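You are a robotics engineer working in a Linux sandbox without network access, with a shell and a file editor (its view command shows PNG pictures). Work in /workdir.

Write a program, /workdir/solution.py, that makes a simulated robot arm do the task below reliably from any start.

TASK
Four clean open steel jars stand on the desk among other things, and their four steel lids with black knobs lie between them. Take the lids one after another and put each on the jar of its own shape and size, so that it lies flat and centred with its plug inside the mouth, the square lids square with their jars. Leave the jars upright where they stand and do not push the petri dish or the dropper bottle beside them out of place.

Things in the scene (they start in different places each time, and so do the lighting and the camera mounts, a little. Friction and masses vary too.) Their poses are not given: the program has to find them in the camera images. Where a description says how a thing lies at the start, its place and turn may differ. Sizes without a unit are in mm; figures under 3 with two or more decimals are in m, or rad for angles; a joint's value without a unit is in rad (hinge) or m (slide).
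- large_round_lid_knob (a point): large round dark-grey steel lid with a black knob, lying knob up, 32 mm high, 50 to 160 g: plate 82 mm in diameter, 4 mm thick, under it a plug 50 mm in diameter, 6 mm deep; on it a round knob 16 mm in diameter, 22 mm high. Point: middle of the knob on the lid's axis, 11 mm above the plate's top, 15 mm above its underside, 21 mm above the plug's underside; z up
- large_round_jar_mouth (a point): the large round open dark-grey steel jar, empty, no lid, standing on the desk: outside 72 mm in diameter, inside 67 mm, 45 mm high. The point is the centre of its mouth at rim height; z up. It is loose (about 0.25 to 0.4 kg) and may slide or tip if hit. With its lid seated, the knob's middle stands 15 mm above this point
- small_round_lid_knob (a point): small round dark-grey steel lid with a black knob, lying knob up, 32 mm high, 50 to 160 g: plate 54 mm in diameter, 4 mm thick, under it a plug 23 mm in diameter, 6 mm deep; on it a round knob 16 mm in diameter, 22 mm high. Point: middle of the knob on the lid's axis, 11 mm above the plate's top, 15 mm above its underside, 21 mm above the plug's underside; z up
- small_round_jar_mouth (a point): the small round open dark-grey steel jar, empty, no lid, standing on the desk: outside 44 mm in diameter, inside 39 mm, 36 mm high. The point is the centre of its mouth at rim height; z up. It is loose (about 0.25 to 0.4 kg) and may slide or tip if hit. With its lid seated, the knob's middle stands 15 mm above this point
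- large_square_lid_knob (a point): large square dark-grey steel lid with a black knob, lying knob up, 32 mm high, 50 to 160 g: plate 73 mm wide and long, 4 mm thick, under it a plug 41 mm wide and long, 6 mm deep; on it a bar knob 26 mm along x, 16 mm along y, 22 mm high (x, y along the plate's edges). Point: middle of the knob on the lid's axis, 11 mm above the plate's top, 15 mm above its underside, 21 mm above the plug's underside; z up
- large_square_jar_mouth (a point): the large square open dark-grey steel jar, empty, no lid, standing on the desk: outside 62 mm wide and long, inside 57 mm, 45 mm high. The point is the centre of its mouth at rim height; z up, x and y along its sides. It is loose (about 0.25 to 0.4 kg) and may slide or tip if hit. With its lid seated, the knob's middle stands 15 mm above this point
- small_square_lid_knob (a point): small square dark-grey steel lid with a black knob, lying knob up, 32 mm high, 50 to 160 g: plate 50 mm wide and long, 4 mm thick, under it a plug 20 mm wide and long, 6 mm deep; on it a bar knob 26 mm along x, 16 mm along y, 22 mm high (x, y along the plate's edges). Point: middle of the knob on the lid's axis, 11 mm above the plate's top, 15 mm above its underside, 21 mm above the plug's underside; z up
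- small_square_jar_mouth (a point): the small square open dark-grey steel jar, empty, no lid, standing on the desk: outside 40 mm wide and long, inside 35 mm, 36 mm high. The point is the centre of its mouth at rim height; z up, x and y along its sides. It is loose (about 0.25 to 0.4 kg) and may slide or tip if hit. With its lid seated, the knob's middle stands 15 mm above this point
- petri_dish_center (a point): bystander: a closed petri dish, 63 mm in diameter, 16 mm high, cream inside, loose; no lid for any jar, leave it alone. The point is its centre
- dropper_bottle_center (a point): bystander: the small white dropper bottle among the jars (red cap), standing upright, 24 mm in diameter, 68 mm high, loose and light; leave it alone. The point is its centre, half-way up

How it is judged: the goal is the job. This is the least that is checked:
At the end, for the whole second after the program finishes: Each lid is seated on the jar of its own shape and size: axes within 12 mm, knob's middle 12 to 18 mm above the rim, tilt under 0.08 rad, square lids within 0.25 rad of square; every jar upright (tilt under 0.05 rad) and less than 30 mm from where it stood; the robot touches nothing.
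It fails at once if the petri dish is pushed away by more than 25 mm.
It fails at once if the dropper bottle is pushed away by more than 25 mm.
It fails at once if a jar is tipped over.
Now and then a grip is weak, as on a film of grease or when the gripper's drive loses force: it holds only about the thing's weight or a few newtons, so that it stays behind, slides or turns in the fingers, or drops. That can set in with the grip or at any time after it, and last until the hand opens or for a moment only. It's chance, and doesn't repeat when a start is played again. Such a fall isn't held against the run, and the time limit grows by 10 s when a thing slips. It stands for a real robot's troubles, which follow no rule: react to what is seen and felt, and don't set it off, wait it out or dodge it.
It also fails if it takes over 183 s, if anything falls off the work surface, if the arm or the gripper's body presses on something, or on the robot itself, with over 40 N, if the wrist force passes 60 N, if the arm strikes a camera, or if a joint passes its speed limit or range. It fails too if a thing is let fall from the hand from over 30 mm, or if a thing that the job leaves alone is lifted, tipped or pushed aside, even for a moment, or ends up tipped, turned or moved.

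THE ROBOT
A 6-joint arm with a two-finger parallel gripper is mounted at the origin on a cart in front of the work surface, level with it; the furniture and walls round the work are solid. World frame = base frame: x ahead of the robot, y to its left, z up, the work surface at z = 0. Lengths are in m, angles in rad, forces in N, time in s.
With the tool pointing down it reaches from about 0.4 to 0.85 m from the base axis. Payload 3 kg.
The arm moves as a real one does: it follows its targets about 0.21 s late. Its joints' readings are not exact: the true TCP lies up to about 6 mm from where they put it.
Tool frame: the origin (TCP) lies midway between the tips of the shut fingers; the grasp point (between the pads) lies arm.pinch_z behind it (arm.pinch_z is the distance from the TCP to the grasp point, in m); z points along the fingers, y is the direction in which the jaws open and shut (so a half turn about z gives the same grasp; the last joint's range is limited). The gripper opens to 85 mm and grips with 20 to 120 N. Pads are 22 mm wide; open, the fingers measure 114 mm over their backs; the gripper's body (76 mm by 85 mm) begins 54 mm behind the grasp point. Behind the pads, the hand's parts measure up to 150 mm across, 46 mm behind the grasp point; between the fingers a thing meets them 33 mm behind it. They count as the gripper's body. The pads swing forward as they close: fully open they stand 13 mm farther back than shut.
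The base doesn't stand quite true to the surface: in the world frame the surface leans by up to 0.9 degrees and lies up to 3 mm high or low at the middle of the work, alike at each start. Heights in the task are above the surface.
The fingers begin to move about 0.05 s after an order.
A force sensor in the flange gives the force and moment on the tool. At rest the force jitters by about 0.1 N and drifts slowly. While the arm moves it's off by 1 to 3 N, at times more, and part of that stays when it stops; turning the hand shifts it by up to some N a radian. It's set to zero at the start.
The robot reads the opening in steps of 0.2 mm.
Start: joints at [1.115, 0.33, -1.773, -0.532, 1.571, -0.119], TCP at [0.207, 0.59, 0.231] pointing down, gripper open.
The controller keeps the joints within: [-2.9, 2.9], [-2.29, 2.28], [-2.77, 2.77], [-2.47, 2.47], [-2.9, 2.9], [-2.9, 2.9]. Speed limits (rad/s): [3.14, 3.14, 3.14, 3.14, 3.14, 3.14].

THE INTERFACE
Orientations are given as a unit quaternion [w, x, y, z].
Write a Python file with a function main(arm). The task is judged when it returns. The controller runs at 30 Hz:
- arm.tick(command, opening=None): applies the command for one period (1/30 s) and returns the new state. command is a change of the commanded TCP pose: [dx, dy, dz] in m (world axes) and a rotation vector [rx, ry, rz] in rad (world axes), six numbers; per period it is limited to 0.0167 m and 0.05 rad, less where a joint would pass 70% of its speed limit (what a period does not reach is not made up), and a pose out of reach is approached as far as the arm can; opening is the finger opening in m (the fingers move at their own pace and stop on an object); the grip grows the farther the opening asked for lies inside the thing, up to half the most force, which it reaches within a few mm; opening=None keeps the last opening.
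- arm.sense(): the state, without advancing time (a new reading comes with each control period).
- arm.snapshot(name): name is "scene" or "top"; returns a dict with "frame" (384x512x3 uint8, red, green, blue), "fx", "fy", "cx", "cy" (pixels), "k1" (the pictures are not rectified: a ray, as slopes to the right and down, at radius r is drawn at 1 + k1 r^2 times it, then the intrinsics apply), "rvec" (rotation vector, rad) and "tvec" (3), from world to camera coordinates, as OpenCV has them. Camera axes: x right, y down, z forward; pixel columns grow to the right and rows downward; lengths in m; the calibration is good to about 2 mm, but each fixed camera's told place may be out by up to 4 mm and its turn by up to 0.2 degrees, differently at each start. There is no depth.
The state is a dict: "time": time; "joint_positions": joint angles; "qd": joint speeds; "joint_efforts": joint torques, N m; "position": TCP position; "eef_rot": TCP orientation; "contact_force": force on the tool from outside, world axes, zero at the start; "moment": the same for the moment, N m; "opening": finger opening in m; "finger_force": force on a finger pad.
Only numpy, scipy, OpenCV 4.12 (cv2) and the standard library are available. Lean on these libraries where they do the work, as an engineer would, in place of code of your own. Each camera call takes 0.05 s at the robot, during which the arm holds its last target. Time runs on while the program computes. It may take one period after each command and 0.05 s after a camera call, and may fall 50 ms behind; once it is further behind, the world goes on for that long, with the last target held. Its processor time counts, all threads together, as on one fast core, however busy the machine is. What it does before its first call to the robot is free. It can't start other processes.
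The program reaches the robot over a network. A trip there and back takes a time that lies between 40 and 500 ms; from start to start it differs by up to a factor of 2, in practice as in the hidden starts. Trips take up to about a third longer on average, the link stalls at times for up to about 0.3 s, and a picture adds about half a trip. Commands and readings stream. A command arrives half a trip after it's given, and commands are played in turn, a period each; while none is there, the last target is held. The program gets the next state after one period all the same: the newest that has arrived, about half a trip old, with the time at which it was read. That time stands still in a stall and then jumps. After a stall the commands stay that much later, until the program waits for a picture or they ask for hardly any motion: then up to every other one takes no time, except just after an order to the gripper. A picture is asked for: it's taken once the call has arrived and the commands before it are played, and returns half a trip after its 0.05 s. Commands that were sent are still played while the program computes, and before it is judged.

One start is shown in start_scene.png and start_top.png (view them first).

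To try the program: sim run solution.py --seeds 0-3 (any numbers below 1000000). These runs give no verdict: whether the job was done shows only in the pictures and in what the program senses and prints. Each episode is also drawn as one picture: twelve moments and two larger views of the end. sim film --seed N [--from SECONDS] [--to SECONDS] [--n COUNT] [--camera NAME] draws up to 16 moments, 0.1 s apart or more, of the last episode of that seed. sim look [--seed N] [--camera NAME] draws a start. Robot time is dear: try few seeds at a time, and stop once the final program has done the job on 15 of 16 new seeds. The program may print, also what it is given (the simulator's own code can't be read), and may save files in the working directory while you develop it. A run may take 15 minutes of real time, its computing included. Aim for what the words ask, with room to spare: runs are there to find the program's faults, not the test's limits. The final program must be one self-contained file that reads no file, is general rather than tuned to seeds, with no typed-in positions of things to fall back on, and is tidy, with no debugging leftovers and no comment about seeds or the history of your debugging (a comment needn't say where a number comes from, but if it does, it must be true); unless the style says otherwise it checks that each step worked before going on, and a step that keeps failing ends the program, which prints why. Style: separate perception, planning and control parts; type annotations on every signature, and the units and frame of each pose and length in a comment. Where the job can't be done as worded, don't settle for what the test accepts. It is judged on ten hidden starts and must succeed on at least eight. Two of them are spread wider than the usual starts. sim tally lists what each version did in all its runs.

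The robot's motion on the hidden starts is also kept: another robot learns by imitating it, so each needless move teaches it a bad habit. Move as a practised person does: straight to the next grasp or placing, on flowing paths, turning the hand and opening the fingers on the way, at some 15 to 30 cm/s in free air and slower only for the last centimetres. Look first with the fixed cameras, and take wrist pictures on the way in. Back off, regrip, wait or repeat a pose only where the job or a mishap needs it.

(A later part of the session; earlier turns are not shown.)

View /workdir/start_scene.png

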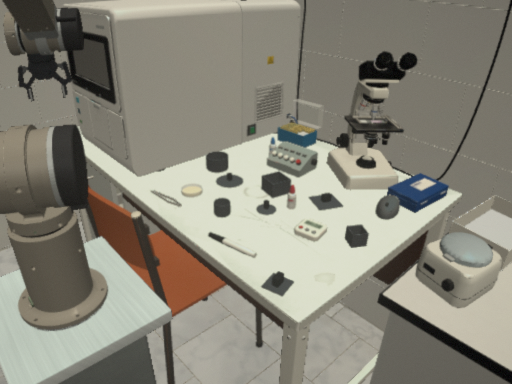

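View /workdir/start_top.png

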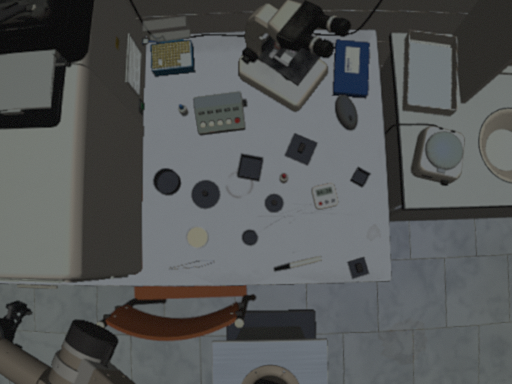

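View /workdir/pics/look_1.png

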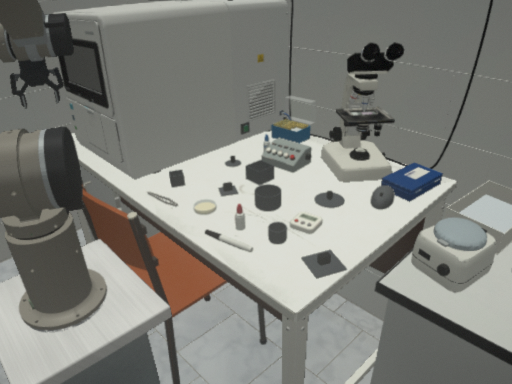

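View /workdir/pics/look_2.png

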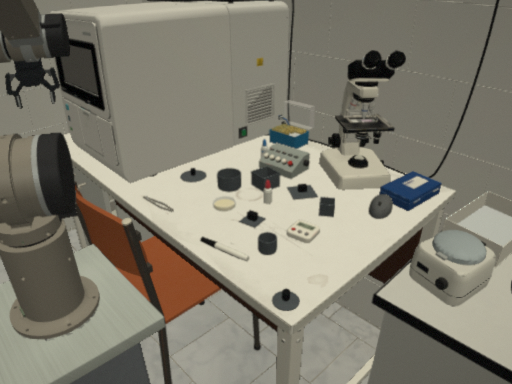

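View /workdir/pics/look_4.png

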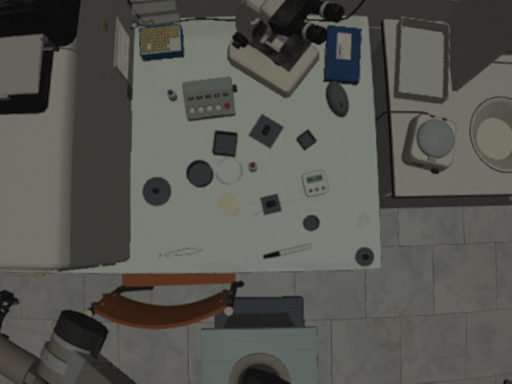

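```bash
cd /workdir; mkdir -p data; cat > grab.py <<'E'
import numpy as np, pickle, os, time
def main(arm):
    s0=arm.sense()
    d={'s0':s0}
    for n in ('top','scene'):
        d[n]=arm.snapshot(n); print(n,arm.sense()['time'])
    for n in ('top','scene'):
        d[n+'2']=arm.snapshot(n)
    tag='%08d'%(abs(d['top']['tvec'][0])*1e9%1e8)
    pickle.dump(d,open('data/g%s.pkl'%tag,'wb'))
    print(tag,arm.pinch_z,s0,[a for a in dir(arm) if a[0]!='_'])
    for n in ('top','scene'): print({k:v for k,v in d[n].items() if k!='frame'})
E
time sim run grab.py --seeds 0-1; ls data
```

```text
seed 0: ran (4.51 s)
  peaks (forces smoothed over 0.04 s; joint_speed as a share of its limit): {'wrist_N': 0.03, 'joint_speed': 0.0}
  printed:
    top 0.5417
    scene 1.325
    02574082 0.0187 {'time': 0.0, 'joint_positions': array([ 1.11484845,  0.33038492, -1.77327421, -0.53167147,  1.57079875,
           -0.11900605]), 'qd': array([ 6.11064791e-04, -6.33428159e-04, -1.30046989e-03, -4.26452506e-04,
           -8.60868472e-04, -2.25297827e-06]), 'joint_efforts': array([ 2.69304140e-01, -4.97319567e+01,  2.28284371e+01, -5.62908933e+00,
            4.64435323e-03,  2.88994835e-03]), 'position': array([0.2065334 , 0.58963739, 0.23073217]), 'eef_rot': array([ 2.83428057e-04,  8.15659841e-01,  5.78531476e-01, -5.23920591e-04]), 'contact_force': array([0., 0., 0.]), 'moment': array([-7.50616196e-05, -1.05614097e-03,  6.38870655e-04]), 'finger_force': 0.0, 'opening': 0.08547} ['IKError', 'pinch_z', 'sense', 'snapshot', 'tick']
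    {'fx': 497.2006575679125, 'fy': 497.2006575679125, 'cx': 263.0152529099205, 'cy': 192.243321843544, 'k1': -0.21403291818533346, 'rvec': array([ 2.15133603, -2.1432208 ,  0.14461583]), 'tvec': array([0.00257408, 0.54697685, 1.29867911])}
    {'fx': 399.2150182025017, 'fy': 399.2150182025017, 'cx': 258.96900803146013, 'cy': 189.0549699269996, 'k1': -0.11477338136535435, 'rvec': array([ 1.92720064, -0.79752272,  0.44704976]), 'tvec': array([-0.38904778,  0.22043938,  0.76758174])}
seed 1: ran (3.25 s)
  peaks (forces smoothed over 0.04 s; joint_speed as a share of its limit): {'wrist_N': 0.03, 'joint_speed': 0.0}
  printed:
    top 0.3167
    scene 0.8417
    05202698 0.0187 {'time': 0.0, 'joint_positions': array([ 1.11485137,  0.3303876 , -1.77327828, -0.53167437,  1.57079957,
           -0.11899834]), 'qd': array([-3.37195324e-04,  3.50290887e-05, -1.09822235e-03,  8.71838199e-05,
            1.77784343e-03,  1.19423352e-03]), 'joint_efforts': array([ 2.70904226e-01, -4.97416324e+01,  2.28320891e+01, -5.62799354e+00,
            1.27980391e-02,  6.80972323e-03]), 'position': array([0.20653105, 0.58963714, 0.23072914]), 'eef_rot': array([ 2.83985306e-04,  8.15661229e-01,  5.78529518e-01, -5.25801668e-04]), 'contact_force': array([0., 0., 0.]), 'moment': array([0.01224127, 0.00816038, 0.00461265]), 'finger_force': 0.0, 'opening': 0.08547} ['IKError', 'pinch_z', 'sense', 'snapshot', 'tick']
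    {'fx': 497.2006575679125, 'fy': 497.2006575679125, 'cx': 263.0152529099205, 'cy': 192.243321843544, 'k1': -0.21403291818533346, 'rvec': array([ 2.14176755, -2.18361938,  0.12409405]), 'tvec': array([-0.0052027 ,  0.51671626,  1.30863639])}
    {'fx': 399.2150182025017, 'fy': 399.2150182025017, 'cx': 258.96900803146013, 'cy': 189.0549699269996, 'k1': -0.11477338136535435, 'rvec': array([ 1.93594609, -0.78063739,  0.47047896]), 'tvec': array([-0.39946425,  0.22763086,  0.74530031])}
2 run
g02574082.pkl
g05202698.pkl

real	0m9.164s
user	0m0.043s
sys	0m0.017s
```

```bash
cd /workdir; mv data/g02574082.pkl data/s0.pkl; mv data/g05202698.pkl data/s1.pkl; cat > grab.py <<'E'
import numpy as np, pickle
def main(arm):
    d={}
    for n in ('top','scene'):
        d[n]=arm.snapshot(n)
    tag='%08d'%(abs(d['top']['tvec'][0])*1e9%1e8)
    pickle.dump(d,open('data/g%s.pkl'%tag,'wb'))
    print('TAG',tag)
E
sim run grab.py --seeds 2-23 | awk '/^seed/{s=$2+0; t=$4} /TAG/{print s,t; system("mv data/g"$2".pkl data/s"s".pkl")}' | xargs
cat > view.py <<'E'
import pickle,cv2,numpy as np
def rect(c,z=0,res=0.002):
    xs=np.arange(0.95,0.25,-res); ys=np.arange(0.42,-0.42,-res)
    X,Y=np.meshgrid(xs,ys,indexing='ij'); P=np.stack([X,Y,X*0+z],-1).reshape(-1,3)
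    R=cv2.Rodrigues(c['rvec'])[0]; q=P@R.T+c['tvec']; n=q[:,:2]/q[:,2:]; n*=1+c['k1']*(n**2).sum(1,keepdims=True)
    uv=(n*[c['fx'],c['fy']]+[c['cx'],c['cy']]).reshape(*X.shape,2).astype('f4')
    return cv2.remap(c['frame'],uv,None,cv2.INTER_CUBIC)[...,::-1]
for k in range(2):
    ims=[rect(pickle.load(open(f'data/s{s}.pkl','rb'))['top']) for s in range(k*12,k*12+12)]
    cv2.imwrite(f'pics/m{k}.png',np.vstack([np.hstack(ims[i:i+4]) for i in (0,4,8)]))
d=pickle.load(open('data/s0.pkl','rb'))
for n in ('top','scene'):
    c=d[n];print(-cv2.Rodrigues(c['rvec'])[0].T@c['tvec'], (c['frame'].astype(float)-d[n+'2']['frame']).std())
cv2.imwrite('pics/z.png',np.vstack([cv2.resize(d['top']['frame'][110:300,120:420,::-1],None,fx=4,fy=4,interpolation=0),cv2.resize(d['scene']['frame'][140:300,120:420,::-1],None,fx=4,fy=4,interpolation=0)]))
E
python3 view.py
```

View /workdir/pics/m0.png

View /workdir/pics/m1.png

View /workdir/pics/z.png

```text
2 (2.41 3 (2.84 4 (2.38 5 (2.63 6 (2.18 7 (2.2 8 (2.69 9 (2.63 10 (2.78 11 (2.19 12 (2.44 13 (2.57 14 (2.34 15 (2.23 16 (2.67 17 (2.56 18 (2.28 19 (2.8 20 (2.4 21 (2.42 22 (2.75 23 (2.36
[ 0.36177346 -0.0017221   1.36193786] 1.6396622117201556
[-0.11108562 -0.69470831  0.54237789] 1.4284619077883856
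```

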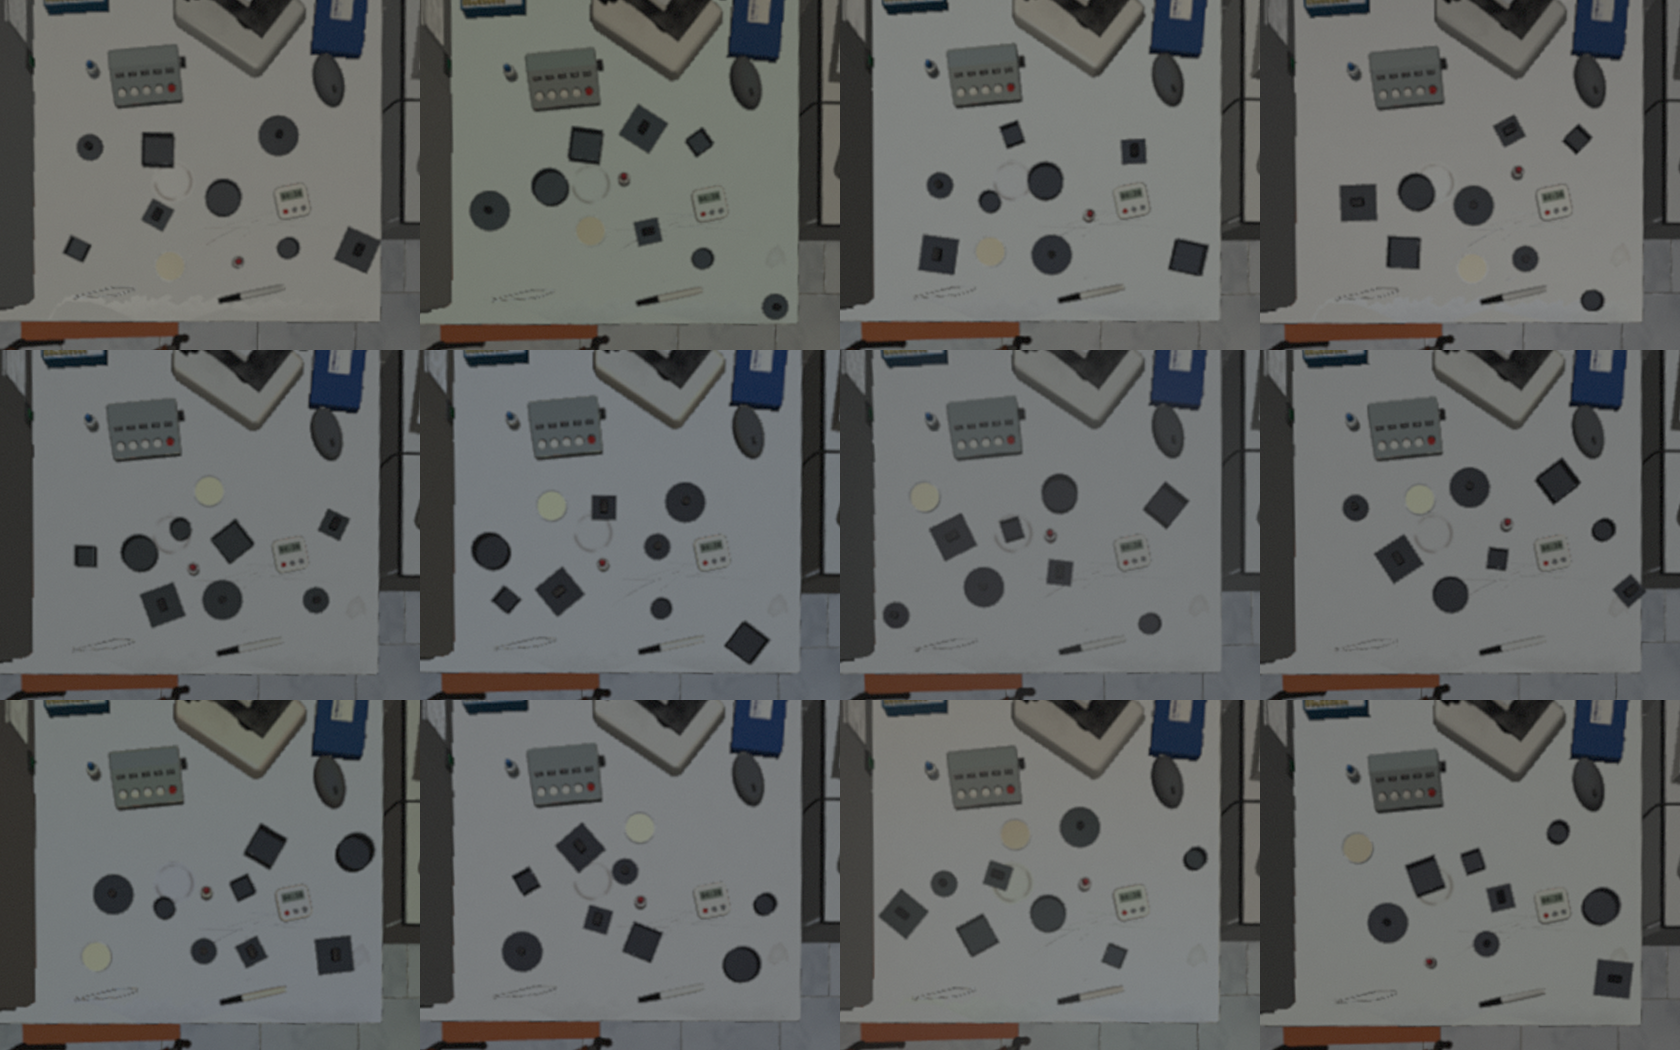

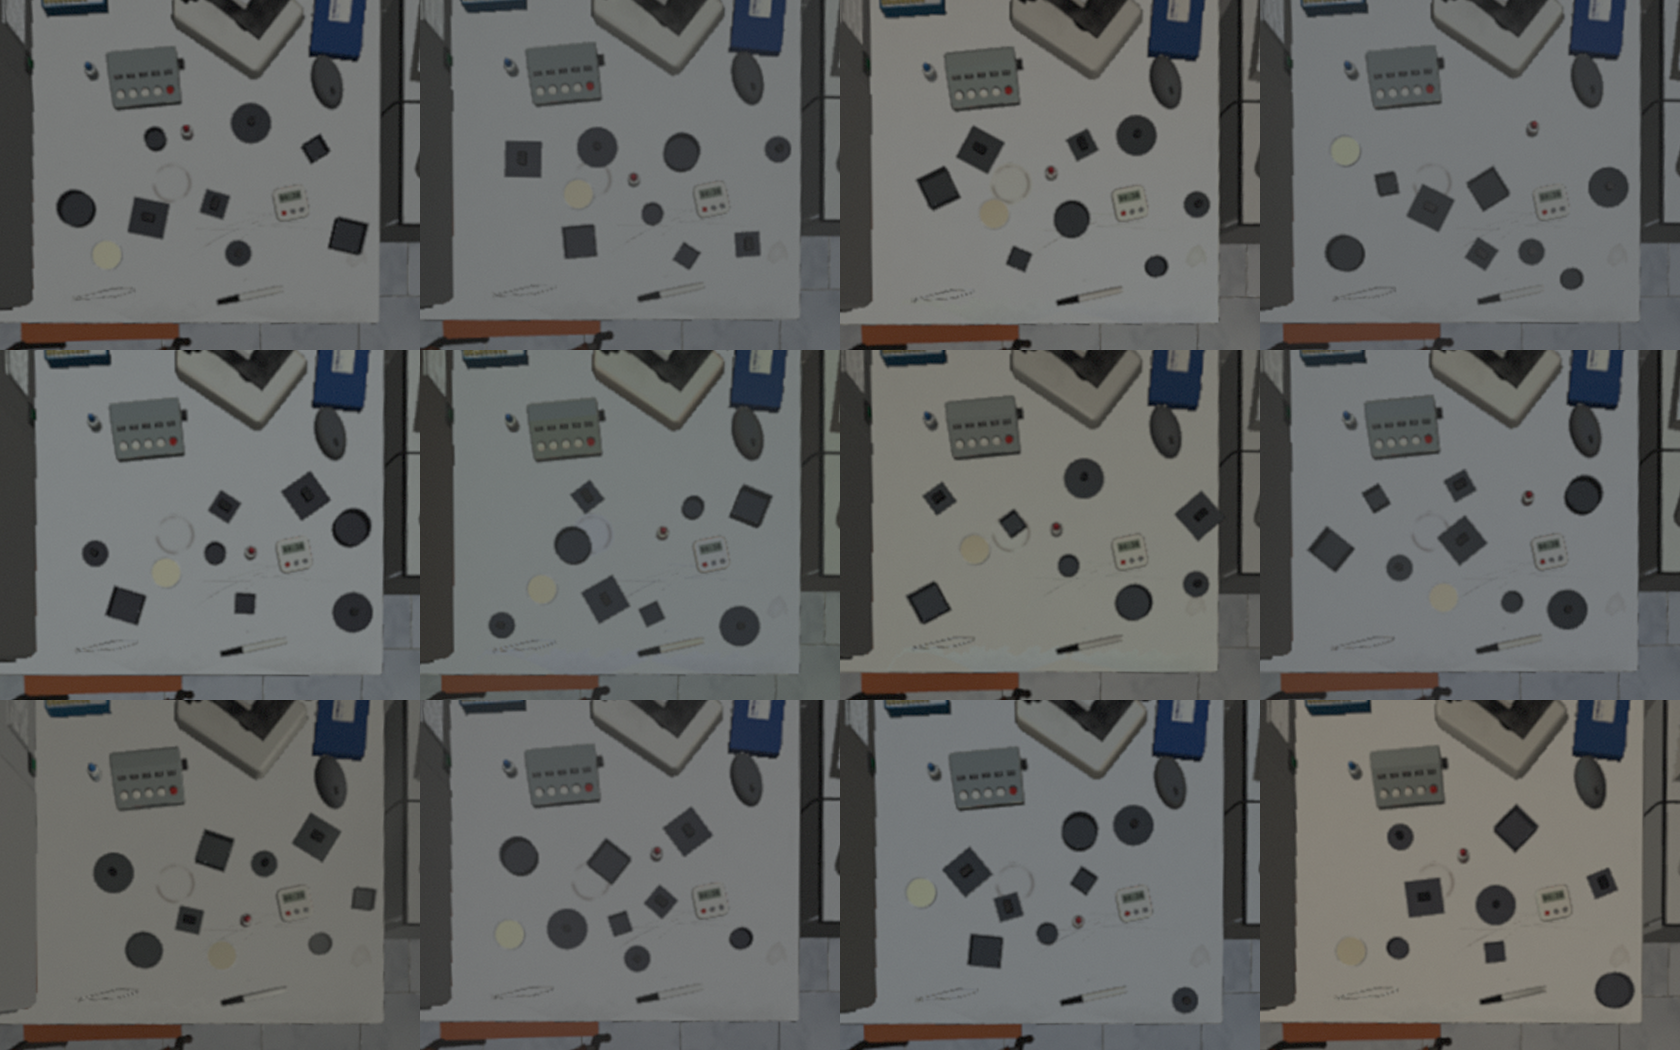

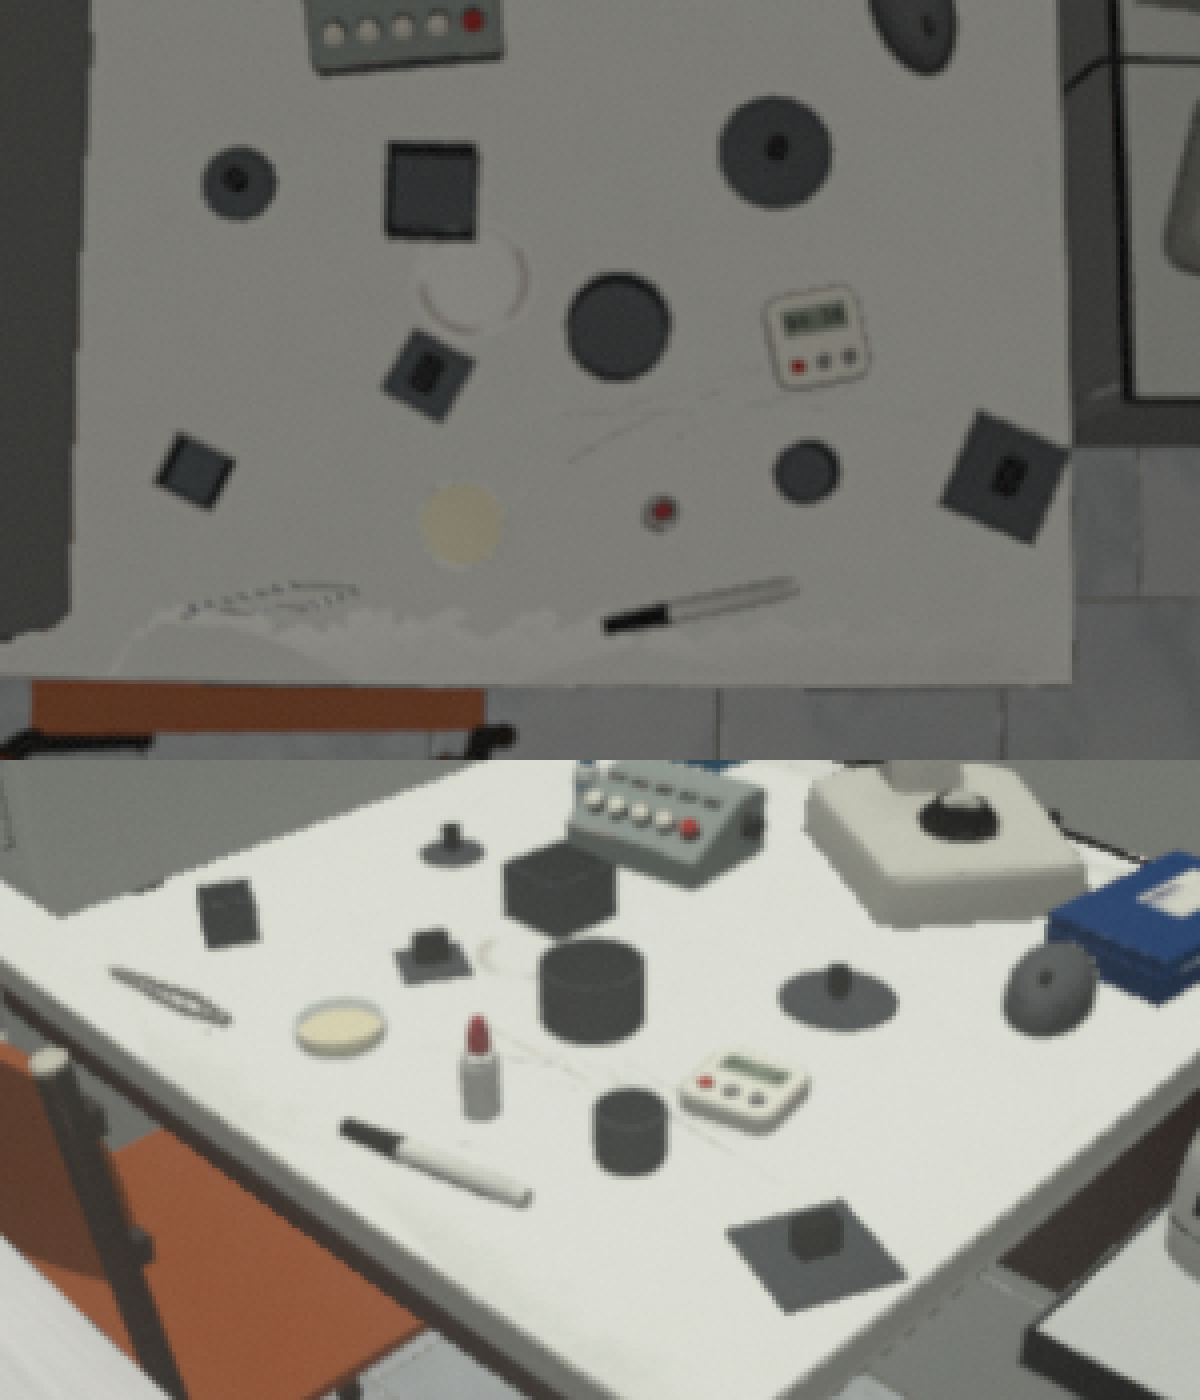

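```bash
cd /workdir; mkdir -p src; cat > src/a_head.py <<'E'
"""Put four steel lids on the jars of their own shape and size.

Lengths are in m, angles in rad, forces in N and times in s. Poses are in the
world (= robot base) frame unless a comment names another frame.
Parts: shapes, perception, planning, control, and the job that ties them together.
"""
from dataclasses import dataclass, replace
from typing import Any, Callable, Optional, Sequence

import cv2
import numpy as np
from scipy.ndimage import gaussian_filter1d, maximum_filter
from scipy.optimize import linear_sum_assignment
from scipy.spatial.transform import Rotation

Array = np.ndarray
UP = np.array([0.0, 0.0, 1.0])


class JobFailed(Exception):
    """A step cannot be done or keeps failing."""


# ============================================================== shapes

PLUG_DEPTH = 0.006   # m
PLATE_TOP = 0.010    # m above the plug's underside
LID_HEIGHT = 0.032   # m, plug's underside to the knob's top
KNOB_WIDTH = 0.016   # m, diameter of a round knob, and a bar knob along the lid's y
BAR_LENGTH = 0.026   # m, bar knob along the lid's x
BOTTLE_RADIUS, BOTTLE_HEIGHT = 0.012, 0.068   # m
# Lean of the desk, world frame: z = a + b x + c y (m), from triangulation with both cameras.
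DESK_PLANE = (0.0, 0.0, 0.0)


def desk_z(xy: Array) -> Array:
    """World height (m) of the desk under world points (m)."""
    return DESK_PLANE[0] + DESK_PLANE[1] * xy[..., 0] + DESK_PLANE[2] * xy[..., 1]


def above_desk(xy: Array, height: float = 0.0) -> Array:
    """World points (m) `height` (m) above the desk at world `xy` (m)."""
    return np.concatenate([xy[..., :2], (desk_z(xy) + height)[..., None]], axis=-1)


def turn(vector: Array) -> Array:
    """Rotation matrix of a rotation vector (rad)."""
    return cv2.Rodrigues(np.asarray(vector, float))[0]


def wrap(angle: float, period: float) -> float:
    """The angle (rad) nearest zero that equals `angle` up to multiples of `period` (rad)."""
    return (angle + period / 2) % period - period / 2


def prism(square: bool, size_x: float, size_y: float, bottom: float, top: float) -> Array:
    """Corners (m, own frame) of an upright box or cylinder of the given sizes (m)."""
    angles = np.linspace(0, 2 * np.pi, 32, endpoint=False)
    ring = np.array([[1, 1], [-1, 1], [-1, -1], [1, -1]]) if square else np.c_[np.cos(angles), np.sin(angles)]
    ring = ring * [size_x / 2, size_y / 2]
    return np.vstack([np.c_[ring, np.full(len(ring), z)] for z in (bottom, top)])


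@dataclass(frozen=True, eq=False)
class Shape:
    """A jar or lid. Its own frame has the origin in the middle of its underside, z up."""
    name: str
    square: bool
    width: float               # m, diameter or side
    height: float              # m
    parts: tuple[Array, ...]   # corners (m, own frame) of its convex parts


def jar_shape(name: str, square: bool, width: float, height: float) -> Shape:
    """A jar of outer `width` and `height` (m)."""
    return Shape(f"{name} jar", square, width, height, (prism(square, width, width, 0, height),))


def lid_shape(name: str, square: bool, width: float, plug: float) -> Shape:
    """A lid (plate, knob, plug) of plate `width` and `plug` width (m)."""
    return Shape(f"{name} lid", square, width, LID_HEIGHT, (
        prism(square, width, width, PLUG_DEPTH, PLATE_TOP),
        prism(square, BAR_LENGTH if square else KNOB_WIDTH, KNOB_WIDTH, PLATE_TOP, LID_HEIGHT),
        prism(square, plug, plug, 0, PLUG_DEPTH)))


JAR_OF = {
    lid_shape("large round", False, 0.082, 0.050): jar_shape("large round", False, 0.072, 0.045),
    lid_shape("small round", False, 0.054, 0.023): jar_shape("small round", False, 0.044, 0.036),
    lid_shape("large square", True, 0.073, 0.041): jar_shape("large square", True, 0.062, 0.045),
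    lid_shape("small square", True, 0.050, 0.020): jar_shape("small square", True, 0.040, 0.036),
}


@dataclass(frozen=True, eq=False)
class Pose:
    """A frame within its parent frame, which is the world unless said otherwise."""
    position: Array   # m
    rotation: Array   # 3x3, columns are the frame's axes

    def apply(self, points: Array) -> Array:
        """Points (m) from this frame into the parent frame."""
        return points @ self.rotation.T + self.position

    def inverse(self) -> "Pose":
        return Pose(-self.position @ self.rotation, self.rotation.T)

    def __matmul__(self, child: "Pose") -> "Pose":
        return Pose(self.apply(child.position), self.rotation @ child.rotation)

    def moved(self, twist: Array) -> "Pose":
        """Shifted (m) and turned on the spot (rotation vector, rad), in the parent's axes."""
        return Pose(self.position + twist[:3], turn(twist[3:]) @ self.rotation)

    def shifted(self, shift: Array) -> "Pose":
        """Shifted by `shift` (m, parent's axes)."""
        return Pose(self.position + shift, self.rotation)

    @property
    def yaw(self) -> float:
        """Heading (rad) of the x axis about the parent's z."""
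        return float(np.arctan2(self.rotation[1, 0], self.rotation[0, 0]))

    @property
    def tilt(self) -> float:
        """Angle (rad) between the z axis and the parent's z."""
        return float(np.arccos(np.clip(self.rotation[2, 2], -1, 1)))


def on_desk(xy: Array, yaw: float) -> Pose:
    """World pose of a thing standing on the desk at world `xy` (m), turned by `yaw` (rad)."""
    return Pose(above_desk(xy), turn(np.array([DESK_PLANE[2], -DESK_PLANE[1], 0])) @ turn(yaw * UP))


E
cat > src/b_perc.py <<'E'
# ============================================================== perception

EDGE_NOISE = 0.5     # pixels, uncertainty of one edge point
# Spreads of a pose about its first guess: x, y, z (m) and turns about them (rad), world axes.
STANDING = np.array([0.02, 0.02, 1e-4, 1e-4, 1e-4, 0.5])
CAMERA_MOUNT = np.array([0.002, 0.002, 0.002, 0.0017, 0.0017, 0.0017])
MAP_STEP = 0.002     # m per cell of the desk map
MAP_XY = np.stack(np.meshgrid(np.arange(0.28, 0.90, MAP_STEP), np.arange(-0.46, 0.46, MAP_STEP),
                              indexing="ij"), axis=-1)   # m, world: the area within the arm's reach


@dataclass(frozen=True, eq=False)
class View:
    """A picture with its camera."""
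    colour: Array
    grey: Array
    focal: Array    # pixels
    centre: Array   # pixels
    k1: float
    pose: Pose      # camera frame in the world

    @staticmethod
    def of(shot: dict[str, Any]) -> "View":
        colour = shot["frame"].astype(np.float32)
        return View(colour, cv2.cvtColor(colour, cv2.COLOR_RGB2GRAY), np.array([shot["fx"], shot["fy"]]),
                    np.array([shot["cx"], shot["cy"]]), shot["k1"],
                    Pose(np.asarray(shot["tvec"], float), turn(shot["rvec"])).inverse())

    def project(self, points: Array) -> Array:
        """Pixels (column, row) of world points (m)."""
        local = (points - self.pose.position) @ self.pose.rotation
        slopes = local[..., :2] / local[..., 2:]
        return slopes * (1 + self.k1 * (slopes ** 2).sum(-1, keepdims=True)) * self.focal + self.centre


def sample(image: Array, pixels: Array) -> Array:
    """The image at a 2-D array of pixels (column, row)."""
    return cv2.remap(image, pixels.astype(np.float32), None, cv2.INTER_LINEAR, borderMode=cv2.BORDER_REPLICATE)


class Hull:
    """Outline in a picture of a convex body given by its corners (m, world)."""

    def __init__(self, view: View, corners: Array) -> None:
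        pixels = view.project(corners)
        order = cv2.convexHull(pixels.astype(np.float32), returnPoints=False).ravel()
        order = np.append(order, order[0])
        self.corners, self.pixels = corners[order], pixels[order]
        sides = np.diff(self.pixels, axis=0)
        self.lengths = np.hypot(sides[:, 0], sides[:, 1]) + 1e-9
        self.normals = sides[:, ::-1] * [1, -1] / self.lengths[:, None]

    def outside(self, pixels: Array) -> Array:
        """How far (pixels) each pixel lies outside the outline; negative inside."""
        return (pixels @ self.normals.T - (self.pixels[:-1] * self.normals).sum(1)).max(-1)

    def walk(self) -> tuple[Array, Array]:
        """World points (m) a pixel apart along the outline, and their outward normals in the picture."""
        ends = np.cumsum(self.lengths)
        along = np.arange(0.5, ends[-1])
        side = np.searchsorted(ends, along)
        rest = ((ends[side] - along) / self.lengths[side])[:, None]
        return rest * self.corners[side] + (1 - rest) * self.corners[side + 1], self.normals[side]


@dataclass(frozen=True)
class Edges:
    """Dark-to-bright edges found along a thing's expected silhouette."""
    points: Array      # m, world
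    gradients: Array   # pixels outward per m of the point's motion, world axes
    offsets: Array     # pixels, from the expected to the seen edge
    sought: int        # number of silhouette points examined

    def system(self, pivot: Array, tolerance: float) -> tuple[Array, Array]:
        """Weighted linear equations for a twist about world `pivot` (m); offsets far
        beyond `tolerance` (pixels) hardly count."""
        weights = 1 / (1 + (self.offsets / tolerance) ** 2) / EDGE_NOISE
        rows = np.hstack([self.gradients, np.cross(self.points - pivot, self.gradients)])
        return rows * weights[:, None], self.offsets * weights

    @property
    def support(self) -> float:
        """Share of the silhouette that lies on an edge."""
        return float(np.exp(-(self.offsets / 0.8) ** 2).sum() / max(self.sought, 1))


def find_edges(view: View, shape: Shape, pose: Pose, reach: float, others: Sequence[Hull] = ()) -> Edges:
    """Search `reach` pixels to either side of the silhouette, except where `others` overlap it."""
    hulls = [Hull(view, pose.apply(part)) for part in shape.parts]
    walks = [hull.walk() for hull in hulls]
    owner = np.concatenate([np.full(len(walk[0]), i) for i, walk in enumerate(walks)])
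    points, normals = (np.vstack(column) for column in zip(*walks))
    pixels = view.project(points)
    free = np.all([(owner == i) | (hull.outside(pixels) > 0.7) for i, hull in enumerate(hulls)]
                  + [hull.outside(pixels) > 1.5 for hull in others], axis=0)
    points, normals, pixels = points[free], normals[free], pixels[free]
    if not len(points):
        return Edges(points, points, np.zeros(0), 0)
    steps = np.arange(-reach - 1.75, reach + 2, 0.5)
    profiles = sample(view.grey, pixels[:, None] + steps[:, None] * normals[:, None])
    rises, places = np.diff(profiles).clip(0), steps[:-1] + 0.25
    peak = 3 + (rises / (1 + (places / reach) ** 2))[:, 3:-3].argmax(1)
    window = peak[:, None] + np.arange(-3, 4)
    rise = np.take_along_axis(rises, window, 1)
    offsets = (rise * places[window]).sum(1) / (rise.sum(1) + 1e-6)
    dark, bright = np.take_along_axis(profiles, peak[:, None] + [-3, 4], 1).T
    found = (bright > 1.3 * dark) & (bright > dark + 20)
    motion = (view.project(points[:, None] + 1e-4 * np.eye(3)) - pixels[:, None]) / 1e-4
    gradients = (motion * normals[:, None]).sum(-1)
    return Edges(points[found], gradients[found], offsets[found], len(points))


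def solve(systems: Sequence[tuple[Array, Array]], so_far: Array, spread: Array) -> Array:
    """One Gauss-Newton step from `so_far`, held to zero by a Gaussian prior of `spread`."""
    rows = np.vstack([system[0] for system in systems]) * spread
    values = np.concatenate([system[1] for system in systems])
    return so_far + spread * np.linalg.solve(rows.T @ rows + np.eye(len(spread)), rows.T @ values - so_far / spread)


def fit_pose(views: Sequence[View], shape: Shape, guess: Pose, spread: Array,
             others: Sequence[Array] = (), reaches: Sequence[float] = (4, 3, 2, 1.5)) -> Pose:
    """World pose near `guess` whose silhouettes lie on the edges, searched within shrinking
    `reaches` (pixels). `others` are the corners (m, world) of bodies that may overlap it."""
    hulls = [[Hull(view, corners) for corners in others] for view in views]
    twist, pose = np.zeros(6), guess
    for reach in reaches:
        twist = solve([find_edges(view, shape, pose, reach, overlap).system(pose.position, 0.6 * reach)
                       for view, overlap in zip(views, hulls)], twist, spread)
        pose = guess.moved(twist)
    return pose


def align_cameras(views: Sequence[View], things: dict[Shape, Pose]) -> tuple[list[View], dict[Shape, Pose]]:
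    """Adjust the camera mounts and the standing things together until both pictures agree."""
    spread = np.concatenate([CAMERA_MOUNT] * len(views) + [STANDING] * len(things))
    twists = np.zeros((len(views) + len(things), 6))
    new_views, new_things = list(views), dict(things)
    for reach in (4, 3, 2, 1.5, 1.5):
        systems = []
        for v, view in enumerate(new_views):
            for t, (shape, pose) in enumerate(new_things.items(), len(views)):
                edges = find_edges(view, shape, pose, reach)
                rows = np.zeros((len(edges.offsets), *twists.shape))
                rows[:, t], values = edges.system(pose.position, 0.6 * reach)
                rows[:, v] = -edges.system(view.pose.position, 0.6 * reach)[0]
                systems.append((rows.reshape(-1, twists.size), values))
        twists = solve(systems, twists.ravel(), spread).reshape(-1, 6)
        new_views = [replace(view, pose=view.pose.moved(twist)) for view, twist in zip(views, twists)]
        new_things = {shape: things[shape].moved(twist) for shape, twist in zip(things, twists[len(views):])}
    return new_views, new_things


def desk_map(top: View) -> Array:
    """Brightness over MAP_XY as a share of the bare desk's."""
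    grey = sample(top.grey, top.project(above_desk(MAP_XY)))
    rows, columns = grey.shape
    return grey / np.percentile(grey[rows // 8:-rows // 4, columns // 4:-columns // 4], 60)


def dark_spots(top: View) -> list[tuple[Array, float]]:
    """Middle (m, world xy) and inner width (m) of each dark patch that could be a jar or lid."""
    dark = cv2.morphologyEx((desk_map(top) < 0.76).astype(np.uint8), cv2.MORPH_CLOSE, np.ones((2, 2)))
    depth = cv2.distanceTransform(dark, cv2.DIST_L2, cv2.DIST_MASK_PRECISE) * MAP_STEP
    peaks = (depth == maximum_filter(depth, 15)) & (depth > 0.012) & (depth < 0.055)
    peaks[[0, -1]] = peaks[:, [0, -1]] = False
    spots: list[tuple[Array, float]] = []
    for xy, radius in zip(MAP_XY[peaks], depth[peaks]):
        if all(np.linalg.norm(xy - other) > radius for other, _ in spots):
            spots.append((xy, 2 * float(radius)))
    return spots


def edge_heading(top: View, xy: Array, width: float) -> float:
    """World heading (rad, up to quarter turns) of the sides of a square of `width` (m) at world `xy` (m)."""
    steps = np.linspace(-0.7, 0.7, 41) * width
    grid = np.stack(np.meshgrid(steps, steps, indexing="ij"), axis=-1)
    along_x, along_y = np.gradient(sample(top.grey, top.project(above_desk(xy + grid))))
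    slope = (along_x + 1j * along_y)[np.linalg.norm(grid, axis=-1) < 0.7 * width]
    return float(np.angle((np.abs(slope) ** 2 * np.exp(4j * np.angle(slope))).sum()) / 4)


def behind_spot(top: View, xy: Array, height: float) -> Array:
    """World xy (m) of the point `height` (m) above the desk that covers the desk's point `xy` (m)."""
    return xy + (top.pose.position[:2] - xy) * height / top.pose.position[2]


def orient_bar(views: Sequence[View], lid: Shape, pose: Pose) -> Pose:
    """Of a square lid's world pose and its quarter turn, the one whose bar knob covers the darker pixels."""
    options = [pose, pose @ Pose(np.zeros(3), turn(np.pi / 2 * UP))]
    lighter = 0.0
    for view in views:
        first, second = (Hull(view, option.apply(lid.parts[1])) for option in options)
        pixels = np.round(first.pixels.mean(0)) + np.mgrid[-14:15, -14:15].T
        cover = (0.5 - first.outside(pixels)).clip(0, 1) - (0.5 - second.outside(pixels)).clip(0, 1)
        shade = np.log(sample(view.grey, pixels) + 1)
        lighter += float((cover * (shade - np.average(shade, weights=np.abs(cover)))).sum())
    return options[lighter > 0]


def find_things(top: View, scene: View) -> tuple[list[View], dict[Shape, Pose]]:
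    """The two views with corrected mounts, and the world poses of all jars and lids standing on the desk."""
    shapes, spots = [*JAR_OF, *JAR_OF.values()], dark_spots(top)
    scores, poses = np.zeros((len(shapes), max(len(spots), len(shapes)))), {}
    for j, (xy, width) in enumerate(spots):
        heading = edge_heading(top, xy, width)
        for i, shape in enumerate(shapes):
            if not -0.009 < width - shape.width < 0.012:
                continue
            pose = fit_pose([top], shape, on_desk(behind_spot(top, xy, shape.height / 3), heading), STANDING,
                            reaches=(3, 2, 1.5))
            support = find_edges(top, shape, pose, 1.5).support
            if support > 0.45:
                from_side = fit_pose([scene], shape, pose, np.array([0.002] * 3 + [1e-4] * 3), reaches=(4, 2))
                scores[i, j] = support + 0.5 * find_edges(scene, shape, from_side, 1.5).support
                poses[i, j] = pose
    things = {}
    for i, j in zip(*linear_sum_assignment(scores, maximize=True)):
        if (i, j) not in poses:
            raise JobFailed(f"the {shapes[i].name} is not to be seen")
        things[shapes[i]] = poses[i, j]
    views, things = align_cameras([top, scene], things)
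    for lid in JAR_OF:
        if lid.square:
            things[lid] = orient_bar(views, lid, things[lid])
    return views, things


E
cat src/a_head.py src/b_perc.py > per.py
cat > t1.py <<'E'
import os; os.environ['OPENBLAS_NUM_THREADS']='1'
import pickle,time
from per import *
pts=[];tiles=[]
for s in range(24):
    d=pickle.load(open(f'data/s{s}.pkl','rb')); t=time.process_time()
    v0=[View.of(d['top']),View.of(d['scene'])]
    vs,th=find_things(*v0); t=time.process_time()-t
    E=[[find_edges(v,k,p,1.5) for k,p in th.items()] for v in vs]
    print(s,'%.2f'%t,len(dark_spots(v0[0])),*[np.round([e.support for e in r],2) for r in E],[round(float(np.median(np.concatenate([e.offsets for e in r]))),2) for r in E])
    for k,p in th.items():
        q=fit_pose(v0,k,p,np.array([.02,.02,.02,1e-4,1e-4,.1]),reaches=(4,4,4,4,4)); pts.append([s,*q.position,k in JAR_OF])
        if k.square and k in JAR_OF:
            for v in vs:
                c=np.round(v.project(p.position+.015*UP)).astype(int); im=v.colour[c[1]-13:c[1]+13,c[0]-13:c[0]+13,::-1]
                im=cv2.resize((im*2.2).clip(0,255).astype('u1'),None,fx=5,fy=5,interpolation=cv2.INTER_CUBIC)
                a=(v.project(p.apply(np.array([[-.013,0,.032],[.013,0,.032]])))-c+13.5)*5
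                cv2.line(im,tuple(a[0].astype(int)),tuple(a[1].astype(int)),(0,0,255)); tiles.append(im)
cv2.imwrite('pics/z.png',np.vstack([np.hstack(tiles[i:i+12]) for i in range(0,96,12)]))
P=np.array(pts);C=[]
for s in range(24):
    Q=P[P[:,0]==s];C.append(np.linalg.lstsq(np.c_[np.ones(8),Q[:,1]-.55,Q[:,2]],Q[:,3],rcond=None)[0])
print(np.mean(C,0),np.std(C,0))
E
python3 t1.py
cat > tri.py <<'E'
import pickle
from per import *
from scipy.optimize import least_squares
d=pickle.load(open('data/s1.pkl','rb'));T,S=View.of(d['top']),View.of(d['scene'])
for n,a,b in [('chairpost R',(228,311),(130,208)),('chairpost L',(91,311),(68,172)),('eyepiece',(335,12),(396,60)),('an base',(128,266),(131,176))]:
    r=least_squares(lambda p:np.r_[T.project(p)-a,S.project(p)-b],[.5,0,.1]);print(n,r.x.round(3),r.fun.round(1))
for z in (.3,.4,.45,.5): print(z,S.project(np.array([.33,.35,z])),T.project(np.array([.33,.35,z])))
cv2.imwrite('pics/y.png',cv2.resize(np.hstack([d['top']['frame'],d['scene']['frame']])[...,::-1],None,fx=2,fy=2))
E
python3 tri.py
```

View /workdir/pics/z.png

View /workdir/pics/y.png

```text
0 0.36 36 [0.97 0.97 0.92 0.99 0.91 0.86 0.91 0.92] [0.93 0.88 0.9  0.86 0.79 0.75 0.82 0.97] [-0.15, -0.2]
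1 0.35 41 [0.98 0.82 0.98 0.97 0.85 0.87 0.9  0.89] [0.89 0.72 0.84 0.75 0.78 0.69 0.79 0.93] [-0.15, -0.26]
2 0.35 37 [0.95 0.93 0.97 0.94 0.87 0.79 0.9  0.86] [0.87 0.79 0.84 0.71 0.64 0.72 0.9  0.64] [-0.18, -0.25]
3 0.39 37 [0.97 0.91 0.97 0.95 0.86 0.84 0.93 0.89] [0.91 0.78 0.66 0.83 0.79 0.66 0.89 0.94] [-0.17, -0.23]
4 0.39 35 [0.93 0.88 0.96 0.92 0.85 0.82 0.91 0.89] [0.88 0.81 0.86 0.8  0.8  0.75 0.94 0.89] [-0.2, -0.2]
5 0.39 34 [0.93 0.9  0.97 0.94 0.81 0.79 0.92 0.9 ] [0.88 0.8  0.85 0.76 0.76 0.67 0.93 0.93] [-0.2, -0.27]
6 0.32 34 [0.95 0.92 0.98 0.98 0.9  0.91 0.97 0.93] [0.91 0.81 0.83 0.8  0.81 0.73 0.97 0.87] [-0.14, -0.21]
7 0.27 30 [0.94 0.9  0.97 0.75 0.89 0.77 0.89 0.93] [0.86 0.89 0.66 0.69 0.71 0.81 0.97 0.9 ] [-0.21, -0.19]
8 0.32 34 [0.96 0.88 0.94 0.95 0.8  0.8  0.9  0.92] [0.8  0.82 0.86 0.77 0.78 0.71 0.93 0.91] [-0.21, -0.23]
9 0.35 36 [0.97 0.85 0.97 0.94 0.89 0.76 0.91 0.87] [0.91 0.62 0.87 0.52 0.8  0.77 0.83 0.85] [-0.18, -0.21]
10 0.43 36 [0.95 0.96 0.98 0.96 0.9  0.75 0.94 0.92] [0.94 0.76 0.87 0.62 0.72 0.77 0.86 0.86] [-0.15, -0.16]
11 0.30 34 [0.97 0.9  0.95 0.96 0.83 0.75 0.88 0.86] [0.84 0.83 0.89 0.74 0.82 0.75 0.89 0.87] [-0.18, -0.24]
12 0.31 38 [0.94 0.88 0.96 0.97 0.81 0.76 0.87 0.9 ] [0.91 0.76 0.88 0.74 0.83 0.65 0.89 0.93] [-0.2, -0.22]
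13 0.43 38 [0.98 0.89 0.98 0.96 0.89 0.91 0.95 0.96] [0.8  0.91 0.81 0.76 0.78 0.72 0.93 0.88] [-0.13, -0.22]
14 0.46 36 [0.96 0.84 0.97 0.93 0.87 0.82 0.93 0.9 ] [0.95 0.88 0.91 0.84 0.89 0.79 0.98 0.92] [-0.17, -0.16]
15 0.35 37 [0.95 0.93 0.98 0.97 0.91 0.93 0.95 0.93] [0.95 0.74 0.85 0.81 0.83 0.65 0.94 0.79] [-0.13, -0.22]
16 0.29 33 [0.84 0.9  0.95 0.93 0.81 0.8  0.9  0.91] [0.86 0.76 0.69 0.71 0.72 0.73 0.9  0.87] [-0.22, -0.25]
17 0.31 37 [0.91 0.91 0.99 0.96 0.9  0.85 0.96 0.95] [0.83 0.84 0.73 0.81 0.72 0.72 0.93 0.8 ] [-0.14, -0.25]
18 0.31 39 [0.93 0.79 0.81 0.94 0.88 0.8  0.9  0.87] [0.9  0.8  0.83 0.76 0.81 0.73 0.94 0.92] [-0.2, -0.21]
19 0.38 36 [0.86 0.93 0.97 0.94 0.79 0.91 0.94 0.95] [0.8  0.85 0.87 0.8  0.81 0.7  0.88 0.87] [-0.17, -0.28]
20 0.28 34 [0.97 0.92 0.98 0.96 0.92 0.94 0.91 0.92] [0.89 0.86 0.9  0.77 0.9  0.83 0.95 0.92] [-0.14, -0.2]
21 0.28 36 [0.98 0.91 0.97 0.96 0.9  0.84 0.97 0.95] [0.92 0.77 0.93 0.81 0.77 0.76 0.96 0.9 ] [-0.13, -0.17]
22 0.29 35 [0.94 0.8  0.97 0.96 0.81 0.87 0.92 0.9 ] [0.91 0.79 0.88 0.66 0.79 0.66 0.93 0.89] [-0.18, -0.21]
23 0.29 36 [0.94 0.93 0.97 0.95 0.89 0.83 0.94 0.93] [0.91 0.83 0.87 0.87 0.79 0.76 0.96 0.91] [-0.17, -0.21]
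[-0.00267019  0.01035313  0.00677453] [0.00300614 0.00733492 0.0025979 ]
chairpost R [0.218 0.075 0.102] [ 1.5 -3.1 -3.   0.1]
chairpost L [0.208 0.445 0.07 ] [ 0.5 -1.3 -1.5 -0.1]
eyepiece [ 0.864 -0.178  0.379] [ 0.4 -0.3 -0.6  0.2]
an base [0.338 0.341 0.048] [ 2.8 -5.4 -6.5  0.1]
0.3 [106.38002904  90.45273575] [ 96.6050146  266.53643664]
0.4 [100.58748169  52.0804431 ] [ 80.2587121 268.0627974]
0.45 [97.7055023  31.96644071] [ 70.88110814 268.92033467]
0.5 [94.86096735 11.26865766] [ 60.54674128 269.84913009]
```

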